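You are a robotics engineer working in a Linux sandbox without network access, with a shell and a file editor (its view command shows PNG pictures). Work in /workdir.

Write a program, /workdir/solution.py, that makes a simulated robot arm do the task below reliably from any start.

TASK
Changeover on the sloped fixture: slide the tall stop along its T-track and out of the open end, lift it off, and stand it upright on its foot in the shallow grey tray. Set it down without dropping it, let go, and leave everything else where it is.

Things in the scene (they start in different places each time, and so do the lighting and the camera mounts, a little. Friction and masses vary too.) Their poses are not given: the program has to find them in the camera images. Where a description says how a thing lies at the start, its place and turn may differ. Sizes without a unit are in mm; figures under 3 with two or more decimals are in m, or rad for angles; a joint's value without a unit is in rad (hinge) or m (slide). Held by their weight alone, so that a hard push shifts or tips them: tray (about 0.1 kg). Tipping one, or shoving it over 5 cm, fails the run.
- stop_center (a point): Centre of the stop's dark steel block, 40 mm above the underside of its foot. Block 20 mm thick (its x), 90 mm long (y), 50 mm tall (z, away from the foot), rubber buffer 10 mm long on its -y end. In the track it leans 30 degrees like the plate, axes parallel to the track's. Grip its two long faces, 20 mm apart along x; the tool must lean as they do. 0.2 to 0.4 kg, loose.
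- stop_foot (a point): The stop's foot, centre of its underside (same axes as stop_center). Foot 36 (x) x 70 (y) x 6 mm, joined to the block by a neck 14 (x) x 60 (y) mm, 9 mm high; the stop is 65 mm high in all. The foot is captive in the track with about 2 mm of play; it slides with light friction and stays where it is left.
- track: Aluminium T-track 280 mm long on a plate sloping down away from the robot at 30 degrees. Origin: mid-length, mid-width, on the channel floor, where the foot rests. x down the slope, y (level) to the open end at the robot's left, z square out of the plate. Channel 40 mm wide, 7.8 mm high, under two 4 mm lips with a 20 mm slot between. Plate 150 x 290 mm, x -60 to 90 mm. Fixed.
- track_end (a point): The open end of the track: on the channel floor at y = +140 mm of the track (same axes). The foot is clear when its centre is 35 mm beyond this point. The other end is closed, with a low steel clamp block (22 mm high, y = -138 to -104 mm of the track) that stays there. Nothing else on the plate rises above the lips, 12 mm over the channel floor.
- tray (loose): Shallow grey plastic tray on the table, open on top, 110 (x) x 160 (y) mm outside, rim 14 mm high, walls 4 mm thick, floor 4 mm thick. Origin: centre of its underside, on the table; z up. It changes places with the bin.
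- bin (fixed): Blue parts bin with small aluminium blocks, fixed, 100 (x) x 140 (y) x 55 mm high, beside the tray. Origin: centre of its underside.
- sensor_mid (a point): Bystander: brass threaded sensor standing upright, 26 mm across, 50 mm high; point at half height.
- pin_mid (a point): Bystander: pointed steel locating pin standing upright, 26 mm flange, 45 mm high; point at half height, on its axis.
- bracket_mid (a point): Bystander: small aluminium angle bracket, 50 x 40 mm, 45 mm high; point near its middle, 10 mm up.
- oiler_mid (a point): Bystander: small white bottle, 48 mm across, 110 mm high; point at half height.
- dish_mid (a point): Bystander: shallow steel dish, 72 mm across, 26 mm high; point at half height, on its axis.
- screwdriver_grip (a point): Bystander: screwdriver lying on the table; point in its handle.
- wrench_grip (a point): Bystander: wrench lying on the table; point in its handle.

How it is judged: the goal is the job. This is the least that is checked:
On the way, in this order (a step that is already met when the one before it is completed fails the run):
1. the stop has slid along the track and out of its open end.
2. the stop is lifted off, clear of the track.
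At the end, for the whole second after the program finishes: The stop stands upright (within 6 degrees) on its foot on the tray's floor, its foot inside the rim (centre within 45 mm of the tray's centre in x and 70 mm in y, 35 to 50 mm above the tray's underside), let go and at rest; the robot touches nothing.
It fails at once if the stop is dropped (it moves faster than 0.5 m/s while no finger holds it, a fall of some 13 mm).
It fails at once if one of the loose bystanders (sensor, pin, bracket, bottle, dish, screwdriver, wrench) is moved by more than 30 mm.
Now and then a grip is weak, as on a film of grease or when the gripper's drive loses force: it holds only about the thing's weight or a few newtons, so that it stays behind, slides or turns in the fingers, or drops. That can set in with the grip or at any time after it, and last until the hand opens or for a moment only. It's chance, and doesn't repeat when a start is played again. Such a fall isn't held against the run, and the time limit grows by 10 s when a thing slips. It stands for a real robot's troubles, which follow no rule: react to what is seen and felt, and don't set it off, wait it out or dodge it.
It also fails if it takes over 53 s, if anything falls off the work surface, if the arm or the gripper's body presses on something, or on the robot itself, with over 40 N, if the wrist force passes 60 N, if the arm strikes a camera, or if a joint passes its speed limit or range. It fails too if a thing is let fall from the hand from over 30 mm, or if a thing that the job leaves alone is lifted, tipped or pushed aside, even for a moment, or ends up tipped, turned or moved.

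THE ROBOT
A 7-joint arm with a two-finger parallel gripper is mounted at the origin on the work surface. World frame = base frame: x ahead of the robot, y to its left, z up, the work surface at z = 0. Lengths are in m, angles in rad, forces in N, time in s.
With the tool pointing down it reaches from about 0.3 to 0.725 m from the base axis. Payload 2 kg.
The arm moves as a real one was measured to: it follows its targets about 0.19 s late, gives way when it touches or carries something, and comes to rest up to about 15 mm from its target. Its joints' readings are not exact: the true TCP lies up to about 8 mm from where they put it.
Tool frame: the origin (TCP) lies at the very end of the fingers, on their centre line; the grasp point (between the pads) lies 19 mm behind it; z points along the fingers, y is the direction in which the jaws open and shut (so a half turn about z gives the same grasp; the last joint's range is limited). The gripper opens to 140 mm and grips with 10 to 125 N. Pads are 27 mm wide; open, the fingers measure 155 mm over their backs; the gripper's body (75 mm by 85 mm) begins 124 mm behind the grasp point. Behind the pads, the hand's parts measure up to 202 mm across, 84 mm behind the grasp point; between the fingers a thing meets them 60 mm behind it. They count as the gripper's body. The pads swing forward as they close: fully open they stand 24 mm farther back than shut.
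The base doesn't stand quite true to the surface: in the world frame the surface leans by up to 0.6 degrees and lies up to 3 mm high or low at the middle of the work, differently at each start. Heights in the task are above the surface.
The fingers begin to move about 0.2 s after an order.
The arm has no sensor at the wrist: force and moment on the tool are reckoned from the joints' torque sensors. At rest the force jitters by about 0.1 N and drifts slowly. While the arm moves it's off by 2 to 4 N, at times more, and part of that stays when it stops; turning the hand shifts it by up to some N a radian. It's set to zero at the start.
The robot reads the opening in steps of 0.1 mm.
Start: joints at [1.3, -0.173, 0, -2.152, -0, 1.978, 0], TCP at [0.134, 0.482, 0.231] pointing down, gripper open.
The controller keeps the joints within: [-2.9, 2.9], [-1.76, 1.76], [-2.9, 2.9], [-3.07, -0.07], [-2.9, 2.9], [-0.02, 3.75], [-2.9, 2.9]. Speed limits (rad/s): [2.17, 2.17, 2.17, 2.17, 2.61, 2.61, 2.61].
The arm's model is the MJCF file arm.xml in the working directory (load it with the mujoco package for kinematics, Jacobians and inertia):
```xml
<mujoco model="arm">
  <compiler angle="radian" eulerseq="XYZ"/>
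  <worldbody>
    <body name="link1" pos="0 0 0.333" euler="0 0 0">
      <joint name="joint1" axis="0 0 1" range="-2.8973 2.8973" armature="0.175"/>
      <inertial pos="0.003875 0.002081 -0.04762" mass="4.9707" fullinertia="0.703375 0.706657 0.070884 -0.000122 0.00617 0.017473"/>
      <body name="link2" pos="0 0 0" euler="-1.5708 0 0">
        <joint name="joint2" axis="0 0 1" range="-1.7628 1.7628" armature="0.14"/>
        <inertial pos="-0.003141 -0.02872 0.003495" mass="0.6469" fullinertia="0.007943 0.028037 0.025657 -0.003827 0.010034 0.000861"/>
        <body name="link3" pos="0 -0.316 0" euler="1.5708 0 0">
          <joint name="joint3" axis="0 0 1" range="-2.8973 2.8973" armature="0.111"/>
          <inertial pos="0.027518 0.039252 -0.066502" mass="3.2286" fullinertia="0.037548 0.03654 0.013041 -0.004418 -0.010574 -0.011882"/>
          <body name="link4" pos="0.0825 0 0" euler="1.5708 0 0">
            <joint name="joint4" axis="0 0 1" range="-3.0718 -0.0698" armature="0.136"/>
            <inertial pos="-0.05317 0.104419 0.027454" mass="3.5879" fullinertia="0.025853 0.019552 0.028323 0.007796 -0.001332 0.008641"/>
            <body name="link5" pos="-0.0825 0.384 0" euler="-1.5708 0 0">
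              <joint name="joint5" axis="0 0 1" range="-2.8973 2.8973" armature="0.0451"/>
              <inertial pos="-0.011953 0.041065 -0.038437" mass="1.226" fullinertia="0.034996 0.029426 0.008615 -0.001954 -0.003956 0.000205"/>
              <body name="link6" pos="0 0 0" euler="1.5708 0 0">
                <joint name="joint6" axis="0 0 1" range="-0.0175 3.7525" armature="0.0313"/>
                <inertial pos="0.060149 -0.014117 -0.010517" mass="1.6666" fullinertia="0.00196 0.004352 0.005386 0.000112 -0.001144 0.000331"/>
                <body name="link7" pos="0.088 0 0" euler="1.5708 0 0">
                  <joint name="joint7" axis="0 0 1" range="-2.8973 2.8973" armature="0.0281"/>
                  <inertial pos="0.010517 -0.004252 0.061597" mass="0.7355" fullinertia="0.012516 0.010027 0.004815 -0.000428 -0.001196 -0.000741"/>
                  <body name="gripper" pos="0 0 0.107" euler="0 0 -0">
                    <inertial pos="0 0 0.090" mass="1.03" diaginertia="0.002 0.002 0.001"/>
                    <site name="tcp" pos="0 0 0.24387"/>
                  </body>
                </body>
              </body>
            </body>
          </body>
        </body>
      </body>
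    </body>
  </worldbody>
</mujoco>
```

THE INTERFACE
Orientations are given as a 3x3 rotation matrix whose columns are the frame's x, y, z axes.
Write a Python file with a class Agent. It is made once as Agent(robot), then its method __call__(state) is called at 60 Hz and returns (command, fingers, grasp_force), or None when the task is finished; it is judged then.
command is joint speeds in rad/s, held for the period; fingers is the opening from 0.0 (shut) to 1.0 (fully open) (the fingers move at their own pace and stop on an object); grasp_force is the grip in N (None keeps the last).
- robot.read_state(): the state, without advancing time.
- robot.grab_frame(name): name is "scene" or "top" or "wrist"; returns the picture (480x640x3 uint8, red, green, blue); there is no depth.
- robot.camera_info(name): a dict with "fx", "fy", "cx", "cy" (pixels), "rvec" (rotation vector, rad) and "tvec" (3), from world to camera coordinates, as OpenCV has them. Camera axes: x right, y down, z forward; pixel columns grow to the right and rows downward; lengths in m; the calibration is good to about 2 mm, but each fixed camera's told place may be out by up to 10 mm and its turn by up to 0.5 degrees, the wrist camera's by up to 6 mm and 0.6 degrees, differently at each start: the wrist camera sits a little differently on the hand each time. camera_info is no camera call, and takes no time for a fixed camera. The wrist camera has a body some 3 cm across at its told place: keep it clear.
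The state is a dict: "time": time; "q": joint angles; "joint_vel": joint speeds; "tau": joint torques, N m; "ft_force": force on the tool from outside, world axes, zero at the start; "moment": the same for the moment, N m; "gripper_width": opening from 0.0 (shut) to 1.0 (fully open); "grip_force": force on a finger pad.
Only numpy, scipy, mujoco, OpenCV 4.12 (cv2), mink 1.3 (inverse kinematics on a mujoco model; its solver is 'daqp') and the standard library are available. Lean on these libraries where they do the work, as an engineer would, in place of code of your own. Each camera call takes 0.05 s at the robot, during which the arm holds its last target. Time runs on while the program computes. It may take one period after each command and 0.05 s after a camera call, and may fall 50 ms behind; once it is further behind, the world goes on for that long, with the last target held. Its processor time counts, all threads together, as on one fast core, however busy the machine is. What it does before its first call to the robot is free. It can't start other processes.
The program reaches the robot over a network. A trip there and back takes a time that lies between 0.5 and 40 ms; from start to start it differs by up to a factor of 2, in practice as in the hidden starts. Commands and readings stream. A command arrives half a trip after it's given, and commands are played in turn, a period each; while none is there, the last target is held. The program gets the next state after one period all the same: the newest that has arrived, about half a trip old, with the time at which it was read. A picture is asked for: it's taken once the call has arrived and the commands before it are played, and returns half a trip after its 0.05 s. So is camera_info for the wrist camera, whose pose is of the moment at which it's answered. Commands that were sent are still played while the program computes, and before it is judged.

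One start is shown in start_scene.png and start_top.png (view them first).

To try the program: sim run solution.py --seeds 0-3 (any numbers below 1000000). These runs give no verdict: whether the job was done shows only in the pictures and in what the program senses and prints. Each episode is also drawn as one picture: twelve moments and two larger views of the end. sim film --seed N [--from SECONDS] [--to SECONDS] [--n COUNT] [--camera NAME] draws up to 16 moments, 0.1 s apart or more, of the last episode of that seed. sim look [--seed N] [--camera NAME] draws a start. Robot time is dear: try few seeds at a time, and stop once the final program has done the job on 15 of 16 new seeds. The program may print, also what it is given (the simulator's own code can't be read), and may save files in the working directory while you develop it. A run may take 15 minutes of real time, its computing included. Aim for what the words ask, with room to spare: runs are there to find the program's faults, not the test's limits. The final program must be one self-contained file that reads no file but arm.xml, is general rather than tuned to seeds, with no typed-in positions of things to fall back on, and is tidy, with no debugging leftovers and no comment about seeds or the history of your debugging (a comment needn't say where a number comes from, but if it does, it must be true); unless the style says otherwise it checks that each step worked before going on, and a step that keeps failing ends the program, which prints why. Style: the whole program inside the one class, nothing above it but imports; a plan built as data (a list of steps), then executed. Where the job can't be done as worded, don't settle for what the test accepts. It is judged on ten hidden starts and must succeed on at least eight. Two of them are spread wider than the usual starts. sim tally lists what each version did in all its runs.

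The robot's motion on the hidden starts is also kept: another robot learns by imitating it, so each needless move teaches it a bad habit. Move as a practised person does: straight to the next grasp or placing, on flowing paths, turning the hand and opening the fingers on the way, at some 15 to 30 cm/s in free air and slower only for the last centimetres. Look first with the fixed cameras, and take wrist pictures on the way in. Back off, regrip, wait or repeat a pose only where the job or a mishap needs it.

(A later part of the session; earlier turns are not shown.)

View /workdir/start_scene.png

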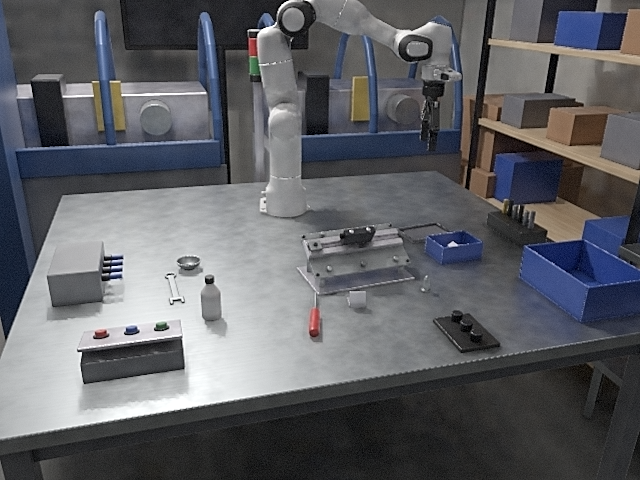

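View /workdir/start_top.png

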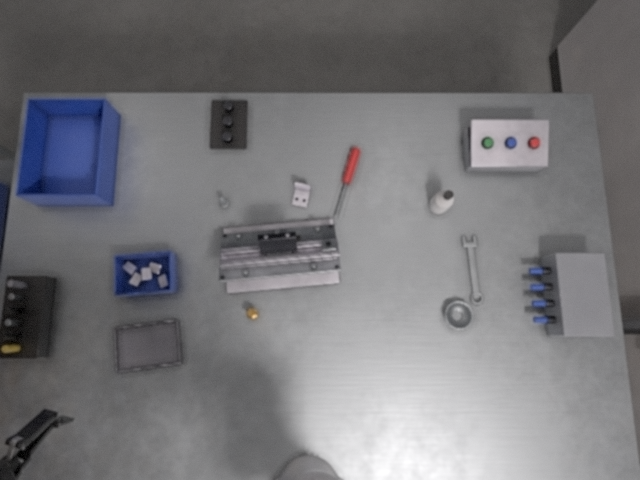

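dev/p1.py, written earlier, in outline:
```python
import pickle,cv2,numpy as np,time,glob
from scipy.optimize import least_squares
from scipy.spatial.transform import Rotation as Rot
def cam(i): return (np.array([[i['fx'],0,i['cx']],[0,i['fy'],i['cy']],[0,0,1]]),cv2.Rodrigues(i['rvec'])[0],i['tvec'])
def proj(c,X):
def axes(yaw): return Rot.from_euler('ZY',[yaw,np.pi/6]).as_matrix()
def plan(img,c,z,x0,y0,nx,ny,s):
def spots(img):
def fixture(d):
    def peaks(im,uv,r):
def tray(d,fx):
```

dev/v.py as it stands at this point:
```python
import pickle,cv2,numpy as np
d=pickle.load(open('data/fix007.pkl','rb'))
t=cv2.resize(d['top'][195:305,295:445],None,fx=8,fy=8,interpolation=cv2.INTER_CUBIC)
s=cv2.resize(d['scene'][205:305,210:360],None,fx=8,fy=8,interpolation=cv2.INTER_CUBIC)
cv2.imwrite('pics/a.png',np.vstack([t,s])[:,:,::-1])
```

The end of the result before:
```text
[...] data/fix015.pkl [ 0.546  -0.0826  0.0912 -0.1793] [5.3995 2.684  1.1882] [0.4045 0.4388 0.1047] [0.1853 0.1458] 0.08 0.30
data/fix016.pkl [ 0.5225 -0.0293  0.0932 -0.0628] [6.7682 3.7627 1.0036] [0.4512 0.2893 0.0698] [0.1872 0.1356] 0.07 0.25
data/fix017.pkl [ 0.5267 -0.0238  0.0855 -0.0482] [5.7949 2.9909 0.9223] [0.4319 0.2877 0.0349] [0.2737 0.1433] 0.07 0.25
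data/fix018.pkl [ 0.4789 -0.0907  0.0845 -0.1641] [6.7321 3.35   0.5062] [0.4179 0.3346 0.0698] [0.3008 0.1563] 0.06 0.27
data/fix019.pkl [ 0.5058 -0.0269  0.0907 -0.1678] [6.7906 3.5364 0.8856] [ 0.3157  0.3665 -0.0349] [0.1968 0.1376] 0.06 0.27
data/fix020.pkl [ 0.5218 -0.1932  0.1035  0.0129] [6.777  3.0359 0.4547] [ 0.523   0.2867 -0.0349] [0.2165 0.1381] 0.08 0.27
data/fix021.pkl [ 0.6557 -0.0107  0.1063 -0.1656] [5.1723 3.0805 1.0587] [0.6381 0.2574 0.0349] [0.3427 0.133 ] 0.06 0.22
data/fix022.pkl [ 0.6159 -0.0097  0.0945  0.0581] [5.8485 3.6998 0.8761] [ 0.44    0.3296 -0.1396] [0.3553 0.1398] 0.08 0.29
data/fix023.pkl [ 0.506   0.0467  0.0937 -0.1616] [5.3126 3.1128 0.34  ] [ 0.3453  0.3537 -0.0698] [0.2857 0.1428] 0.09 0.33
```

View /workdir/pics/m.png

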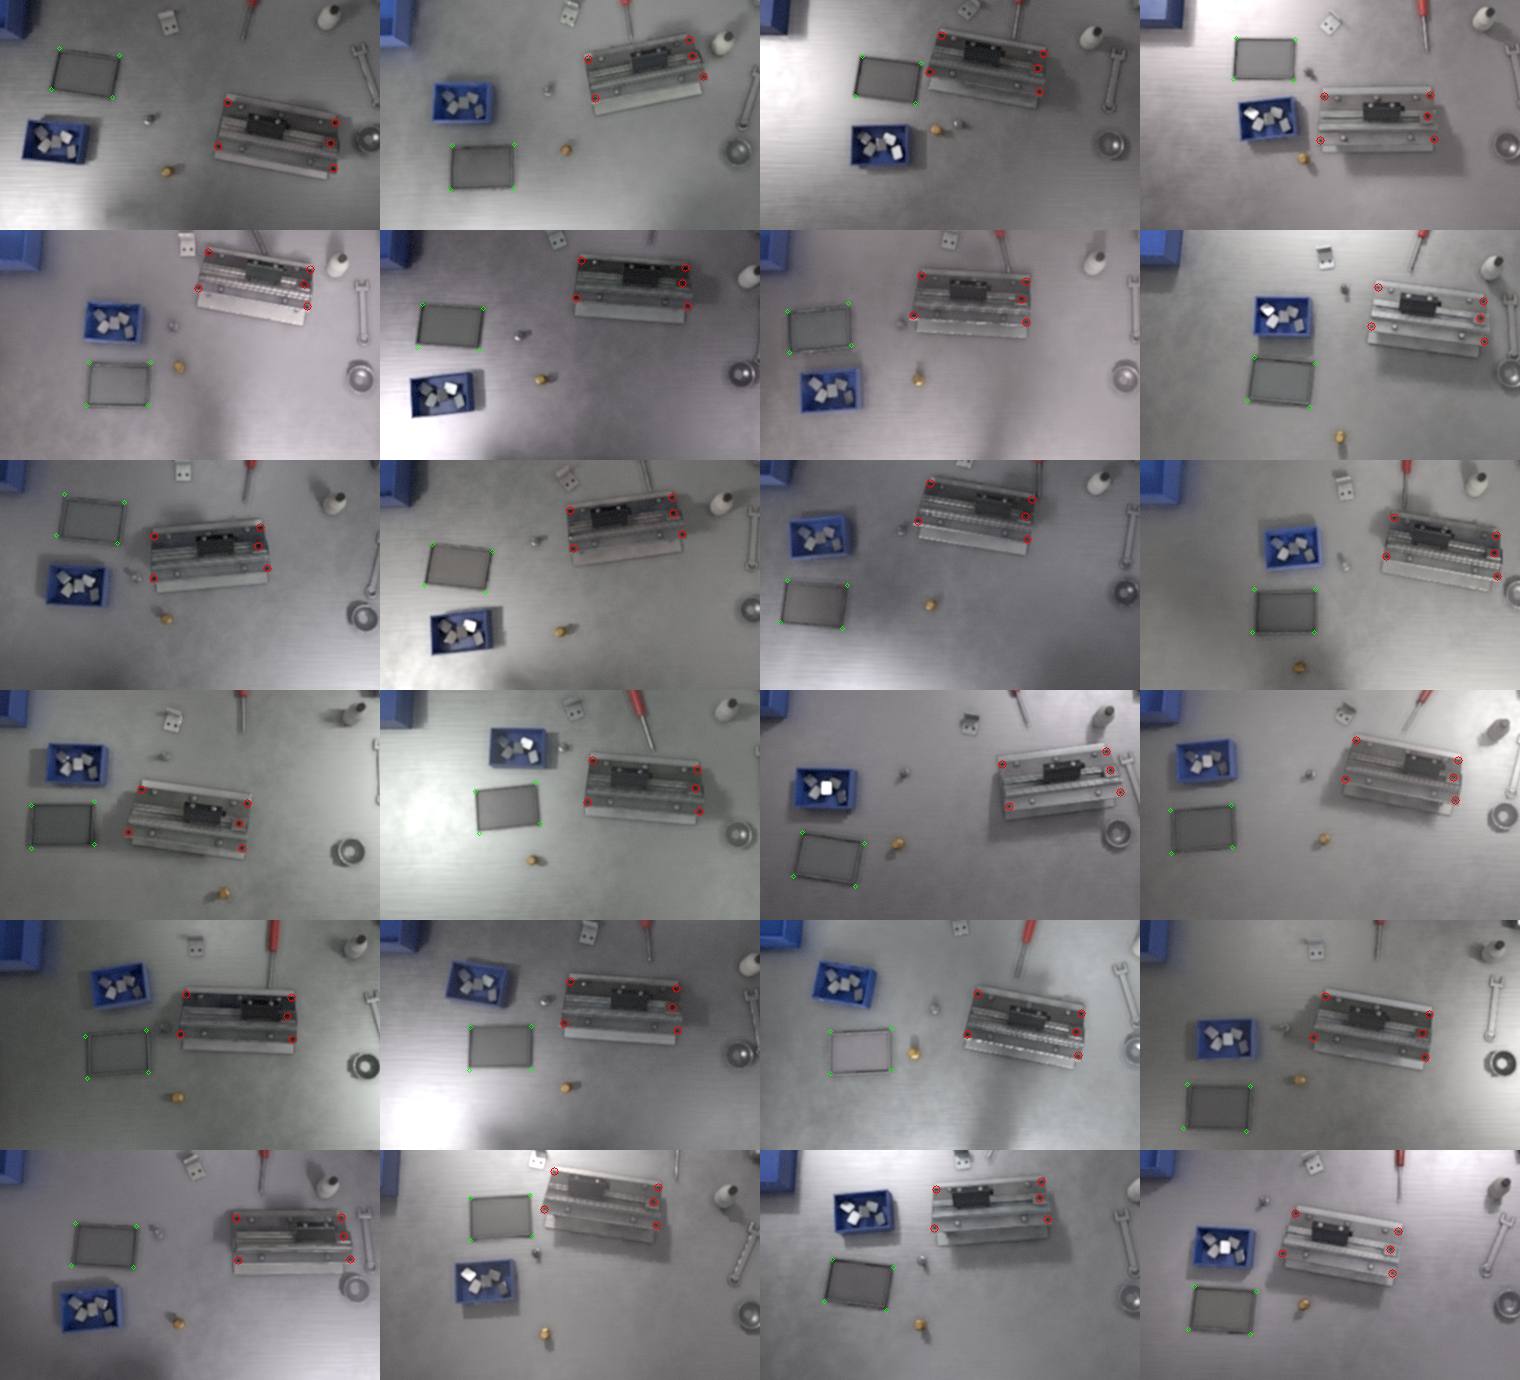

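```bash
cd /workdir; cat > dev/reach.py <<'E'
import sys;sys.path.insert(0,'dev')
from p1 import *
def stop_y(d,fx):
    c=cam(d['top_i']);R=axes(fx[3]);g=np.log(cv2.cvtColor(d['top'],cv2.COLOR_RGB2GRAY).astype(np.float32)+10)
    ys=np.arange(-.14,.1401,.002)
    P=np.array([[[-.008,y,z] for y in ys] for z in np.arange(.025,.06,.004)])
    uv=proj(c,P@R.T+fx[:3]).astype(np.float32);pr=cv2.remap(g,uv[...,0],uv[...,1],cv2.INTER_LINEAR).mean(0)
    k=np.r_[np.ones(6)/12,-np.ones(45)/45,np.ones(6)/12];s=np.correlate(pr,k,'valid')
    _,br=spots(d['top']);uv=proj(c,np.array([[[x,y,.066] for y in ys] for x in (0,.002,.004)])@R.T+fx[:3]).astype(np.float32)
    b=cv2.remap(br,uv[...,0],uv[...,1],cv2.INTER_LINEAR).max(0);b=np.sqrt(b[:-25]*b[25:])
    return ys[28+s.argmax()],s.max(),ys[b.argmax()]+.025,b.max()
def dist(P,a):
    r=P-[0,0,.333];al=r@a;return np.hypot(al+.351-.019,np.sqrt(r@r-al*al)-.088)
for f in sorted(glob.glob('data/fix*.pkl')):
    d=pickle.load(open(f,'rb'));fx=fixture(d)[0];fx[2]=.097;s=stop_y(d,fx);R=axes(fx[3])
    out=[]
    for de in (0,3,6,9,12):
        best=None;Rl=Rot.from_euler('ZY',[fx[3],np.radians(30-de)]).as_matrix()
        for th in sorted(range(-60,61,2),key=abs):
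            a=Rl@[0,-np.sin(np.radians(th)),np.cos(np.radians(th))]
            if max(dist(fx[:3]+R@[0,y,.043],a) for y in (s[2],.185))<.71: best=th;break
        out.append(best)
    print(f[-7:-4],fx.round(3),np.round(s,3),'d0 %.3f %.3f'%tuple(dist(fx[:3]+R@[0,y,.043],R[:,2]) for y in (s[2],.185)),out)
E
python dev/reach.py
```

```text
000 [ 0.427 -0.141  0.097 -0.195] [0.036 0.592 0.037 0.102] d0 0.574 0.585 [0, 0, 0, 0, 0]
001 [ 0.583 -0.096  0.097  0.181] [-0.012  0.335 -0.011  0.047] d0 0.708 0.681 [0, 0, 0, 0, 0]
002 [ 0.607 -0.018  0.097 -0.162] [0.016 0.441 0.019 0.081] d0 0.731 0.766 [26, 20, 12, 6, 0]
003 [ 0.445 -0.025  0.097  0.033] [-0.012  0.545 -0.009  0.081] d0 0.572 0.586 [0, 0, 0, 0, 0]
004 [ 0.638 -0.069  0.097 -0.168] [-0.018  0.321 -0.067  0.018] d0 0.764 0.792 [None, None, None, None, 10]
005 [ 0.618 -0.082  0.097 -0.092] [-0.018  0.428 -0.017  0.077] d0 0.747 0.761 [None, None, None, 2, 0]
006 [ 0.59   0.015  0.097 -0.042] [0.008 0.445 0.009 0.014] d0 0.714 0.743 [18, 10, 2, 0, 0]
007 [ 0.549 -0.149  0.097 -0.106] [0.032 0.841 0.033 0.092] d0 0.688 0.692 [0, 0, 0, 0, 0]
008 [0.525 0.013 0.097 0.113] [-0.016  0.53  -0.017  0.072] d0 0.651 0.661 [0, 0, 0, 0, 0]
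009 [ 0.616 -0.056  0.097  0.105] [0.036 0.414 0.039 0.099] d0 0.734 0.732 [None, None, 0, 0, 0]
010 [ 0.61   0.006  0.097 -0.141] [-0.04   0.27  -0.041  0.057] d0 0.728 0.771 [28, 20, 14, 8, 0]
011 [ 0.532 -0.187  0.097 -0.185] [0.04  0.372 0.039 0.021] d0 0.683 0.688 [0, 0, 0, 0, 0]
012 [ 0.437  0.079  0.097 -0.131] [-0.032  0.433 -0.035  0.096] d0 0.558 0.624 [0, 0, 0, 0, 0]
013 [ 0.518 -0.094  0.097 -0.091] [0.038 0.313 0.041 0.062] d0 0.649 0.661 [0, 0, 0, 0, 0]
014 [ 0.52  -0.194  0.097  0.151] [0.002 0.689 0.001 0.097] d0 0.659 0.616 [0, 0, 0, 0, 0]
015 [ 0.546 -0.083  0.097 -0.179] [-0.04   0.264 -0.041  0.048] d0 0.677 0.702 [0, 0, 0, 0, 0]
016 [ 0.523 -0.029  0.097 -0.063] [-0.054  0.315 -0.055  0.113] d0 0.650 0.671 [0, 0, 0, 0, 0]
017 [ 0.527 -0.024  0.097 -0.048] [-0.018  0.468 -0.017  0.074] d0 0.652 0.675 [0, 0, 0, 0, 0]
018 [ 0.479 -0.091  0.097 -0.164] [0.002 0.438 0.001 0.039] d0 0.613 0.633 [0, 0, 0, 0, 0]
019 [ 0.506 -0.027  0.097 -0.168] [0.014 0.349 0.015 0.078] d0 0.632 0.667 [0, 0, 0, 0, 0]
020 [ 0.522 -0.193  0.097  0.013] [-0.032  0.258 -0.049  0.049] d0 0.684 0.644 [0, 0, 0, 0, 0]
021 [ 0.656 -0.011  0.097 -0.166] [0.042 0.251 0.045 0.033] d0 0.783 0.815 [48, 42, 34, 28, 20]
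022 [ 0.616 -0.01   0.097  0.058] [0.042 0.702 0.043 0.075] d0 0.738 0.749 [54, 40, 6, 0, 0]
023 [ 0.506  0.047  0.097 -0.162] [0.028 0.751 0.029 0.098] d0 0.634 0.682 [0, 0, 0, 0, 0]
```

```bash
cd /workdir; cat > dev/probe.py <<'E'
import sys;sys.path.insert(0,'/workdir/dev')
from p1 import *
import mujoco,mink
from scipy.spatial.transform import Slerp
class Agent:
    def __init__(s,r):
        s.r=r;s.m=mujoco.MjModel.from_xml_path('arm.xml');s.c=mink.Configuration(s.m)
        s.ft=mink.FrameTask('tcp','site',1.,.3);s.pt=mink.PostureTask(s.m,.003);s.g=s.run();s.log=[];s.pics=[]
    def __call__(s,st):
        s.st=st;v=next(s.g,None)
        if v is None: pickle.dump(dict(log=s.log,pics=s.pics,d=s.d,fx=s.fx),open('/workdir/data/probe_%.3f.pkl'%s.fx[0],'wb'));return None
        s.log.append((st,s.c.q.copy(),s.w));return v,s.w,20
    def pic(s):
        a=s.r.read_state();im=s.r.grab_frame('wrist');b=s.r.read_state();i=s.r.camera_info('wrist');c=s.r.read_state();s.pics.append((im,i,a,b,c))
    def go(s,p,R,T,pics=()):
        t=s.c.get_transform_frame_to_world('tcp','site');p0=t.translation();sl=Slerp([0,1],Rot.from_matrix([t.rotation().as_matrix(),R]))
        n=int(T*60)
        for k in range(n):
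            if k in pics:s.pic()
            u=(k+1)/n;u=u*u*(3-2*u)
            s.ft.set_target(mink.SE3.from_rotation_and_translation(mink.SO3.from_matrix(sl(u).as_matrix()),p0+(p-p0)*u))
            v=mink.solve_ik(s.c,[s.ft,s.pt],1/60,'daqp',1e-5);s.c.integrate_inplace(v,1/60);yield v
    def hold(s,T):
        for k in range(int(T*60)):yield np.zeros(7)
    def run(s):
        s.w=1.;s.c.update(s.st['q']);s.pt.set_target(s.st['q']);s.pic()
        s.d={'top':s.r.grab_frame('top'),'top_i':s.r.camera_info('top')};s.fx=fx=fixture(s.d)[0];fx[2]=.097;R=axes(fx[3])
        Rt=np.c_[R[:,1],R[:,0],-R[:,2]];s.w=.45
        yield from s.go(fx[:3]+R@[0,0,.15],Rt,3,(60,150));yield from s.hold(1);s.pic()
        yield from s.go(fx[:3]+R@[0,0,.095],Rt,.7);yield from s.hold(.8);s.pic();s.w=20/140
        yield from s.go(fx[:3]+R@[0,.15,.095],Rt,1.5,(45,));yield from s.hold(.8);s.pic()
E
sim run dev/probe.py --seeds 7-8; ls data pics
```

```text
seed 7: ran (9.77 s)
  peaks (forces smoothed over 0.04 s; joint_speed as a share of its limit): {'wrist_N': 20.02, 'joint_speed': 0.64}
seed 8: ran (9.97 s)
  peaks (forces smoothed over 0.04 s; joint_speed as a share of its limit): {'wrist_N': 3.51, 'joint_speed': 0.6}
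seed 7 drawn, picture: /workdir/pics/film_26_7.png
seed 8 drawn, picture: /workdir/pics/film_26_8.png
2 run
data:
fix000.pkl
fix001.pkl
fix002.pkl
fix003.pkl
fix004.pkl
fix005.pkl
fix006.pkl
fix007.pkl
fix008.pkl
fix009.pkl
fix010.pkl
fix011.pkl
fix012.pkl
fix013.pkl
fix014.pkl
fix015.pkl
fix016.pkl
fix017.pkl
fix018.pkl
fix019.pkl
fix020.pkl
fix021.pkl
fix022.pkl
fix023.pkl
probe_0.525.pkl
probe_0.549.pkl

pics:
a.png
a0.png
a1.png
film_26_7.png
film_26_8.png
look_1.png
look_10.png
look_11.png
look_12.png
look_2.png
look_3.png
look_4.png
look_5.png
look_6.png
look_7.png
look_8.png
look_9.png
m.png
```

```bash
cd /workdir; python -c "import matplotlib" ; cat > dev/v.py <<'E'
import pickle,cv2,numpy as np,mujoco
np.set_printoptions(precision=4,suppress=True,linewidth=200)
m=mujoco.MjModel.from_xml_path('arm.xml');D=mujoco.MjData(m)
def fk(q):
    D.qpos[:]=q;mujoco.mj_kinematics(m,D);return D.site_xpos[0].copy(),D.site_xmat[0].reshape(3,3).copy()
L=[]
for f in ('0.549','0.525'):
    d=pickle.load(open('data/probe_%s.pkl'%f,'rb'))
    for im,i,a,b,c in d['pics']:
        R=cv2.Rodrigues(i['rvec'])[0];C=-R.T@i['tvec'];p,Rt=fk(c['q'])
        print(a['time'],b['time'],c['time'],Rt.T@(C-p),cv2.Rodrigues(Rt.T@R.T)[0].ravel())
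    L.append([d['pics'][k][0][...,::-1] for k in (2,3,4,6)])
    for st,q,w in d['log'][::12]:
        print('%.2f'%st['time'],(fk(st['q'])[0]-fk(q)[0])*1e3,(st['q']-q)*1e3,st['ft_force'].round(1),round(st['gripper_width']*140,1),st['grip_force'])
cv2.imwrite('pics/m.png',np.hstack([np.vstack(l) for l in L]))
E
python dev/v.py
```

View /workdir/pics/m.png

View /workdir/pics/film_26_7.png

```text
0.0 0.0583 0.075 [-0.0804 -0.0179 -0.224 ] [-0.1898  0.1894 -1.5636]
1.15 1.2167 1.2333 [-0.0804 -0.0179 -0.224 ] [-0.1897  0.1894 -1.5636]
2.7333 2.8 2.8167 [-0.0804 -0.0179 -0.224 ] [-0.1897  0.1894 -1.5636]
4.3167 4.3917 4.4083 [-0.0804 -0.0179 -0.224 ] [-0.1897  0.1894 -1.5637]
5.9083 5.975 5.9917 [-0.0804 -0.0179 -0.224 ] [-0.1897  0.1894 -1.5636]
6.7417 6.8083 6.8333 [-0.0812 -0.0176 -0.2239] [-0.19    0.1903 -1.5641]
8.3833 8.45 8.4667 [-0.0804 -0.0179 -0.224 ] [-0.1897  0.1894 -1.5636]
0.00 [-0.0451  0.0589  0.0005] [ 0.0541  0.1305  0.0894  0.1397 -0.0357 -0.0049  0.1711] [0. 0. 0.] 140.0 0.0
0.35 [-7.0446  9.4667  0.0919] [ 8.6718 20.6553 14.2152 21.9175 -5.3805 -0.3644 27.6536] [-0.3  0.3 -0.1] 140.0 0.0
0.55 [-18.3006  30.3344  -0.1747] [ 28.301   67.1145  39.5408  68.3021 -15.2955   2.2621  84.6244] [-1.   1.2  0. ] 96.8 0.0
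0.75 [-23.3733  48.1563  -1.6443] [ 42.1321 103.0176  65.8281  95.8983 -20.6178  14.9046 128.5223] [-1.   2.3  0.7] 63.0 0.0
0.95 [-25.2345  59.6423  -1.7045] [ 52.1473 106.9625  90.3852  88.8391 -13.7091  37.3994 159.8597] [-0.7  1.9  0.2] 63.0 0.0
1.15 [-30.2115  65.6467  -0.6997] [ 62.2152  78.6897 110.8404  53.3288   5.1214  54.8352 183.8724] [-0.1  1.6 -0.5] 63.0 0.0
1.43 [-32.7549  62.1881   0.8458] [ 56.9459  10.2203 108.4473 -12.1397  23.6384  67.4372 179.9347] [-1.7  0.9  1.1] 63.0 0.0
1.63 [-49.0062  74.8824  -2.0642] [ 80.0179 -75.0541 128.4812 -97.6518   6.0526  95.5037 238.7113] [-1.2  1.1 -0.9] 63.0 0.0
1.83 [-54.221   72.0044  -0.4496] [ 128.8413 -202.6969   73.9383 -189.5684  -51.1006  114.7158  275.7536] [-0.   0.3 -0.7] 63.0 0.0
2.03 [-56.3806  64.238    3.2664] [ 264.8871 -304.1262  -67.1137 -275.4735 -106.2579  143.2735  282.5387] [ 0.6 -0.2  0.2] 63.0 0.0
2.23 [-57.0803  59.8245   9.8909] [ 331.3283 -327.161  -161.2782 -352.2328  -75.0644  171.9507  215.0699] [-1.5 -0.5 -1.2] 63.0 0.0
2.43 [-53.9222  55.6028  12.3218] [ 307.6674 -327.8627 -175.8536 -432.3167  -26.378   203.3012  134.8294] [-0.7  0.5 -0.6] 63.0 0.0
2.63 [-56.0763  51.583    4.0972] [ 264.9476 -380.8912 -183.9891 -612.2284   27.2414  267.9637   68.0239] [1.  1.8 1.2] 63.0 0.0
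2.92 [-87.1926  66.9054 -58.2124] [  195.4729  -415.7015  -230.033  -1008.845    119.2392   281.7095   -19.3453] [ 3.4 -0.7 -4.7] 63.0 0.0
3.12 [ -80.005   139.0095 -102.111 ] [ 334.1314 -197.6006 -577.1337 -764.8454  406.0396  109.8468 -178.6114] [ 2.5 -1.5 -4.9] 63.0 0.0
3.32 [-85.8124 153.9207 -37.8578] [ 170.2021   -6.7262  202.2422 -232.7207 -123.6508 -162.0014  206.3751] [4.7 8.4 1.3] 63.0 0.0
3.52 [-121.9184   97.9946  -37.411 ] [ 111.7791   99.1547   97.5368 -119.9218 -106.9848 -304.0531  239.702 ] [-0.3 -2.6 -0.3] 63.0 0.0
3.72 [-134.594    69.4797  -57.0021] [  34.4076  173.8137   89.869   -60.6515  -81.8077 -332.8328  239.6882] [-1.4 -2.9 -4. ] 63.0 0.0
3.92 [-131.9334   75.3411  -55.38  ] [  44.9115  185.2843   89.856   -31.7691  -79.7992 -344.6707  239.685 ] [-0.7 -0.3 -2.5] 63.0 0.0
4.12 [-128.607    81.7823  -52.3406] [  58.9393  185.2805   89.851   -17.9121  -79.7994 -348.98    239.6807] [-0.1  0.7 -2.2] 63.0 0.0
4.32 [-70.7977  45.1079 -22.8635] [ -73.8375  648.6571   -6.2915  850.6302  117.2018 -739.4938  298.1952] [-0.6 -0.3 -2.4] 63.0 0.0
4.61 [-136.6269   72.6484  -38.1555] [  97.9687  228.8906 -141.1529   66.9706  105.8305 -418.6707  164.0655] [-0.1  2.3 -0.2] 63.0 0.0
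4.81 [-149.2743   55.4515  -27.0815] [  -8.3153  270.1764   42.2104  141.4062  -13.6682 -476.6939  177.7081] [ 2.6 -3.8 -1. ] 63.0 0.0
5.01 [-165.4836   68.2393  -11.1748] [  32.0931  115.5915   23.3323 -212.4374   31.3502 -407.2344  168.3239] [ 1.6 -0.2 -2.7] 63.0 0.0
5.21 [-172.2582   87.2496  -11.7098] [  66.7794  421.5662   18.7517  342.3536   19.9877 -654.8826  218.3942] [-3.7  0.5 -0.3] 63.0 0.0
5.41 [-170.4557   91.1369  -11.5141] [  81.982   423.606    23.7046  353.2403    4.4955 -654.8831  234.2713] [-1.5  0.3 -1.7] 63.0 0.0
5.61 [-169.8529   89.735   -11.0332] [  79.5576  423.6079   23.7339  358.7371    2.8241 -654.865   235.5114] [-0.9  0.1 -2.6] 63.0 0.0
5.81 [-169.9044   89.123   -10.9982] [  78.06    423.6015   23.7333  359.0093    2.821  -654.8952  235.7464] [-0.5  0.1 -2.3] 63.0 0.0
6.09 [-169.6494   86.4787  -11.093 ] [  60.7023  452.5613   55.048   412.448   -19.9323 -679.9618  238.7128] [-2.9  0.5 -1. ] 63.0 0.0
6.29 [-167.8001   73.4908  -14.6613] [  53.1163  442.1706   43.1071  406.106   -24.5704 -654.2167  216.1853] [-0.7 -0.2 -1.8] 44.8 0.0
6.49 [-170.707    57.003   -14.5942] [  48.3717  418.2764   24.6703  369.9541  -30.291  -631.2141  190.1764] [-0.3 -0.4 -1.2] 20.0 0.0
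6.69 [-173.4789   41.6106  -16.1364] [  47.8873  397.7068    9.044   337.5823  -34.8719 -608.8279  171.3596] [ 1.3  0.3 -0.9] 20.0 0.0
6.98 [-174.0443   37.0212  -18.2313] [  53.8127  340.2189   55.2096  236.1658  -77.8343 -550.5204  184.3561] [ 0.7 -0.6 -1.2] 20.0 0.0
7.18 [-185.1622   31.6028   -8.7379] [  62.6849  223.9329   23.8225  -36.8511  -33.5947 -497.0327  164.1059] [1.8 2.7 1.4] 20.0 0.0
7.38 [-233.0061   37.0655  -24.3427] [  78.1941  581.1659   51.161   391.3588  -10.4252 -789.5237  180.5695] [-2.8  1.7 -2.5] 20.0 0.0
7.58 [-240.4187   38.5798  -40.7927] [  76.1451  405.8031   89.0233  -49.9906  -22.8304 -613.332   200.1799] [-2.7  0.  -3.3] 20.0 0.0
7.78 [-240.5539   39.4475  -30.9021] [  76.5835  401.0598   98.952   -40.4026  -22.8803 -635.2303  214.8778] [-0.2  0.8 -2.3] 20.0 0.0
7.98 [-240.5405   39.2557  -28.2994] [  76.6054  400.8407   99.6031  -34.2771  -22.8793 -641.7133  217.2781] [-0.3  0.7 -3.1] 20.0 0.0
8.18 [-240.5408   39.2515  -28.3012] [  76.5996  400.848    99.5939  -34.2659  -22.883  -641.7149  217.5984] [-0.3  0.6 -3. ] 20.0 0.0
0.0 0.0667 0.0917 [-0.0804 -0.0178 -0.2239] [-0.1898  0.1894 -1.5636]
1.175 1.2583 1.2917 [-0.0804 -0.0178 -0.224 ] [-0.1897  0.1894 -1.5636]
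2.7917 2.875 2.9083 [-0.0804 -0.0178 -0.224 ] [-0.1897  0.1894 -1.5636]
4.4083 4.4917 4.525 [-0.0804 -0.0178 -0.224 ] [-0.1898  0.1894 -1.5636]
6.025 6.1 6.1333 [-0.0803 -0.0178 -0.224 ] [-0.1897  0.1894 -1.5637]
6.8833 6.9583 6.9917 [-0.0804 -0.0178 -0.224 ] [-0.1897  0.1894 -1.5636]
8.5417 8.6167 8.65 [-0.0804 -0.0178 -0.224 ] [-0.1897  0.1894 -1.5636]
0.00 [-0.0429  0.0425  0.0005] [ 0.0472  0.0791  0.0833  0.0835 -0.0364  0.0051  0.1783] [0. 0. 0.] 140.0 0.0
0.38 [-6.8136  6.829   0.0753] [ 7.5753 12.4088 13.3706 12.9996 -5.6344  1.1054 28.7834] [-0.3  0.1 -0. ] 140.0 0.0
0.57 [-18.7332  22.4943   0.193 ] [ 25.5774  40.316   37.7351  41.1777 -17.5317   6.466   90.1813] [-0.5  0.9 -0.5] 101.0 0.0
0.78 [-24.5836  37.7063  -0.991 ] [ 39.4876  64.4598  61.0512  60.0378 -29.849   20.7797 140.1261] [0.2 1.5 0.1] 63.0 0.0
0.97 [-27.1705  46.862   -1.7776] [ 47.6058  62.6148  81.2884  50.8656 -33.4059  41.9863 176.0579] [ 0.2  2.2 -0.5] 63.0 0.0
1.18 [-31.3965  50.6816  -1.1712] [ 56.19    34.8735  95.6196  20.2224 -29.9552  58.6628 203.1187] [ 0.1  1.1 -0.9] 63.0 0.0
1.49 [-27.8615  43.2306  -0.651 ] [ 55.3531 -17.1497  81.4711 -30.0486 -28.1458  72.6036 191.6946] [ 0.1  1.6 -0.1] 63.0 0.0
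1.69 [-48.4499  52.4143  -2.6182] [  99.9073  -94.1627   87.0199 -109.9773  -46.2853  106.249   252.6525] [-0.   2.6  0.6] 63.0 0.0
1.89 [-52.6348  47.6491  -0.1094] [ 147.636  -178.2343   30.33   -183.6335  -65.3423  127.8189  260.6905] [0.4 0.6 0.2] 63.0 0.0
2.09 [-55.3132  44.7338   2.7769] [ 209.6336 -233.2546  -45.3838 -246.7272  -64.8416  147.9234  241.9486] [1.2 0.1 0.2] 63.0 0.0
2.29 [-55.3686  41.9951   4.5956] [ 249.0975 -254.1866 -108.0587 -301.3739  -41.0299  165.0341  196.3463] [ 2.5  1.4 -0.4] 63.0 0.0
2.49 [-52.5624  38.0019   4.9517] [ 239.6012 -261.0901 -129.9382 -352.2497  -11.0183  180.9938  142.0104] [2.3 0.8 1. ] 63.0 0.0
2.69 [-48.019   35.4799   3.5866] [ 204.4478 -273.6163 -131.8639 -412.3616   25.0094  202.1085   93.6206] [ 1.7 -1.1  0.9] 63.0 0.0
3.01 [-26.9371  20.5306  -0.7517] [  95.3969 -235.5412  -88.4889 -399.828    55.796   187.082    32.9259] [ 4.1 -1.1 -0.6] 63.0 0.0
3.21 [-25.2252  21.6504   2.8359] [  70.0918 -241.0849  -76.9697 -421.4632   69.1565  168.1965   41.846 ] [0.2 1.1 3.1] 63.0 0.0
3.41 [-22.1262  15.579  -11.1714] [  30.8451 -309.1073    1.6099 -631.7094   18.0717  220.3333   32.5595] [ 5.1  0.2 -0.3] 63.0 0.0
3.61 [-21.2032   7.8437 -19.132 ] [  14.6455 -243.6991    6.082  -542.3699   13.4547  177.8915   14.0667] [ 3.1 -0.2 -0.7] 63.0 0.0
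3.81 [-20.7022   4.9686 -17.5395] [   8.8355 -226.771     6.0624 -508.0334   13.4523  159.9482    9.538 ] [ 3.6  0.4 -0.4] 63.0 0.0
4.01 [-19.8167   5.1068 -15.9924] [   8.8344 -224.4503    6.0662 -498.4933   13.4478  156.4965    9.5144] [ 3.5  0.5 -0.2] 63.0 0.0
4.21 [-19.5705   5.1386 -16.0832] [   8.8407 -223.2683    6.0659 -496.402    13.4455  156.1647    9.5285] [ 3.2  0.6 -0.6] 63.0 0.0
4.41 [-19.9441   5.0326 -16.5008] [   9.5456 -215.7031  -12.703  -482.7564   31.2569  151.2026    8.3577] [ 3.5  0.5 -0.4] 63.0 0.0
4.72 [-19.6516   6.6713  -7.9074] [  12.1469 -244.7979  -20.8326 -513.2162   38.0562  156.3252    6.0348] [ 3.4  0.4 -0.2] 63.0 0.0
4.92 [-20.5081  11.3537   3.3435] [  15.8129 -263.9009   -2.5846 -516.1246   22.1004  147.4398    4.0211] [3.6 1.  0.9] 63.0 0.0
5.12 [-22.5778  11.1336   2.244 ] [  16.9416 -254.9368   -3.2646 -506.1006   20.0761  137.6995    2.4247] [3.8 0.7 1. ] 63.0 0.0
5.33 [-25.3021   9.0334 -10.2827] [  13.574  -229.1151   -3.371  -499.6686   19.9601  136.4701    2.2377] [ 4.  -0.5 -0. ] 63.0 0.0
5.53 [-25.4176   8.3111 -14.8049] [  12.2379 -218.1036   -3.346  -493.1718   19.9685  136.4676    2.2371] [ 3.7 -0.1  0.8] 63.0 0.0
5.72 [-24.0262   8.6806 -13.5578] [  12.2246 -217.9793   -2.705  -487.6077   19.9745  136.4668    2.2329] [ 3.6 -0.1  0.5] 63.0 0.0
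5.92 [-23.6406   8.7556 -13.193 ] [  12.2341 -217.9849   -2.6139 -486.0886   19.9826  136.4632    2.2264] [ 3.6 -0.1  0.3] 63.0 0.0
6.23 [-23.7312   6.1314 -13.3128] [   8.9523 -213.3295   -3.812  -477.1711   18.7474  133.5125   -2.5471] [ 3.5 -0.1  0.3] 63.0 0.0
6.43 [-22.1546  -7.1357 -13.3433] [  -9.1005 -217.8653   -6.7307 -486.0968   11.4914  138.555   -27.6398] [ 3.6 -0.6  0.3] 48.9 0.0
6.63 [-20.2003 -22.4328 -13.4705] [ -31.7108 -217.8241   -6.2105 -486.0952    0.1699  139.9344  -63.882 ] [ 3.7 -2.  -0.3] 20.0 0.0
6.83 [-18.6009 -30.1572 -13.4381] [ -39.7664 -217.8735   -5.1785 -486.1024  -13.5937  139.094   -80.8574] [ 4.1 -0.9 -0.6] 20.0 0.0
7.14 [-19.9595 -21.3631 -13.178 ] [ -19.6371 -218.0232   -1.3041 -486.0898  -27.212   135.4469  -69.7921] [ 3.4  1.  -0.2] 20.0 0.0
7.34 [-19.5889 -28.5089 -12.6911] [ -31.9904 -218.2461   -2.2666 -486.0681  -28.2015  129.9052  -79.4606] [ 3.6 -1.  -0. ] 20.0 0.0
7.54 [-22.4563 -20.7652 -11.8961] [ -23.4251 -218.4749    2.0732 -485.5778  -24.0745  124.7438  -65.8156] [ 3.4 -0.3  1.1] 20.0 0.0
7.74 [-26.9329  -6.1509 -11.2745] [  -1.4699 -218.57      6.3626 -484.6957  -20.2988  122.7632  -41.763 ] [3.2 1.3 1.4] 20.0 0.0
7.94 [-29.1268   1.4499 -11.0426] [  10.1569 -218.557     8.2233 -484.1276  -18.1959  122.749   -28.1595] [3.3 0.6 1.1] 20.0 0.0
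8.14 [-29.0681   1.4452 -10.9849] [  10.029  -218.5777    8.2382 -483.9447  -18.0582  122.7576  -27.423 ] [3.4 0.1 1.2] 20.0 0.0
8.34 [-29.0492   1.4388 -10.9802] [  10.0186 -218.562     8.2169 -483.8823  -18.0463  122.766   -27.3344] [ 3.4 -0.2  1.1] 20.0 0.0
Traceback (most recent call last):
  File "<string>", line 1, in <module>
    import matplotlib
ModuleNotFoundError: No module named 'matplotlib'
```

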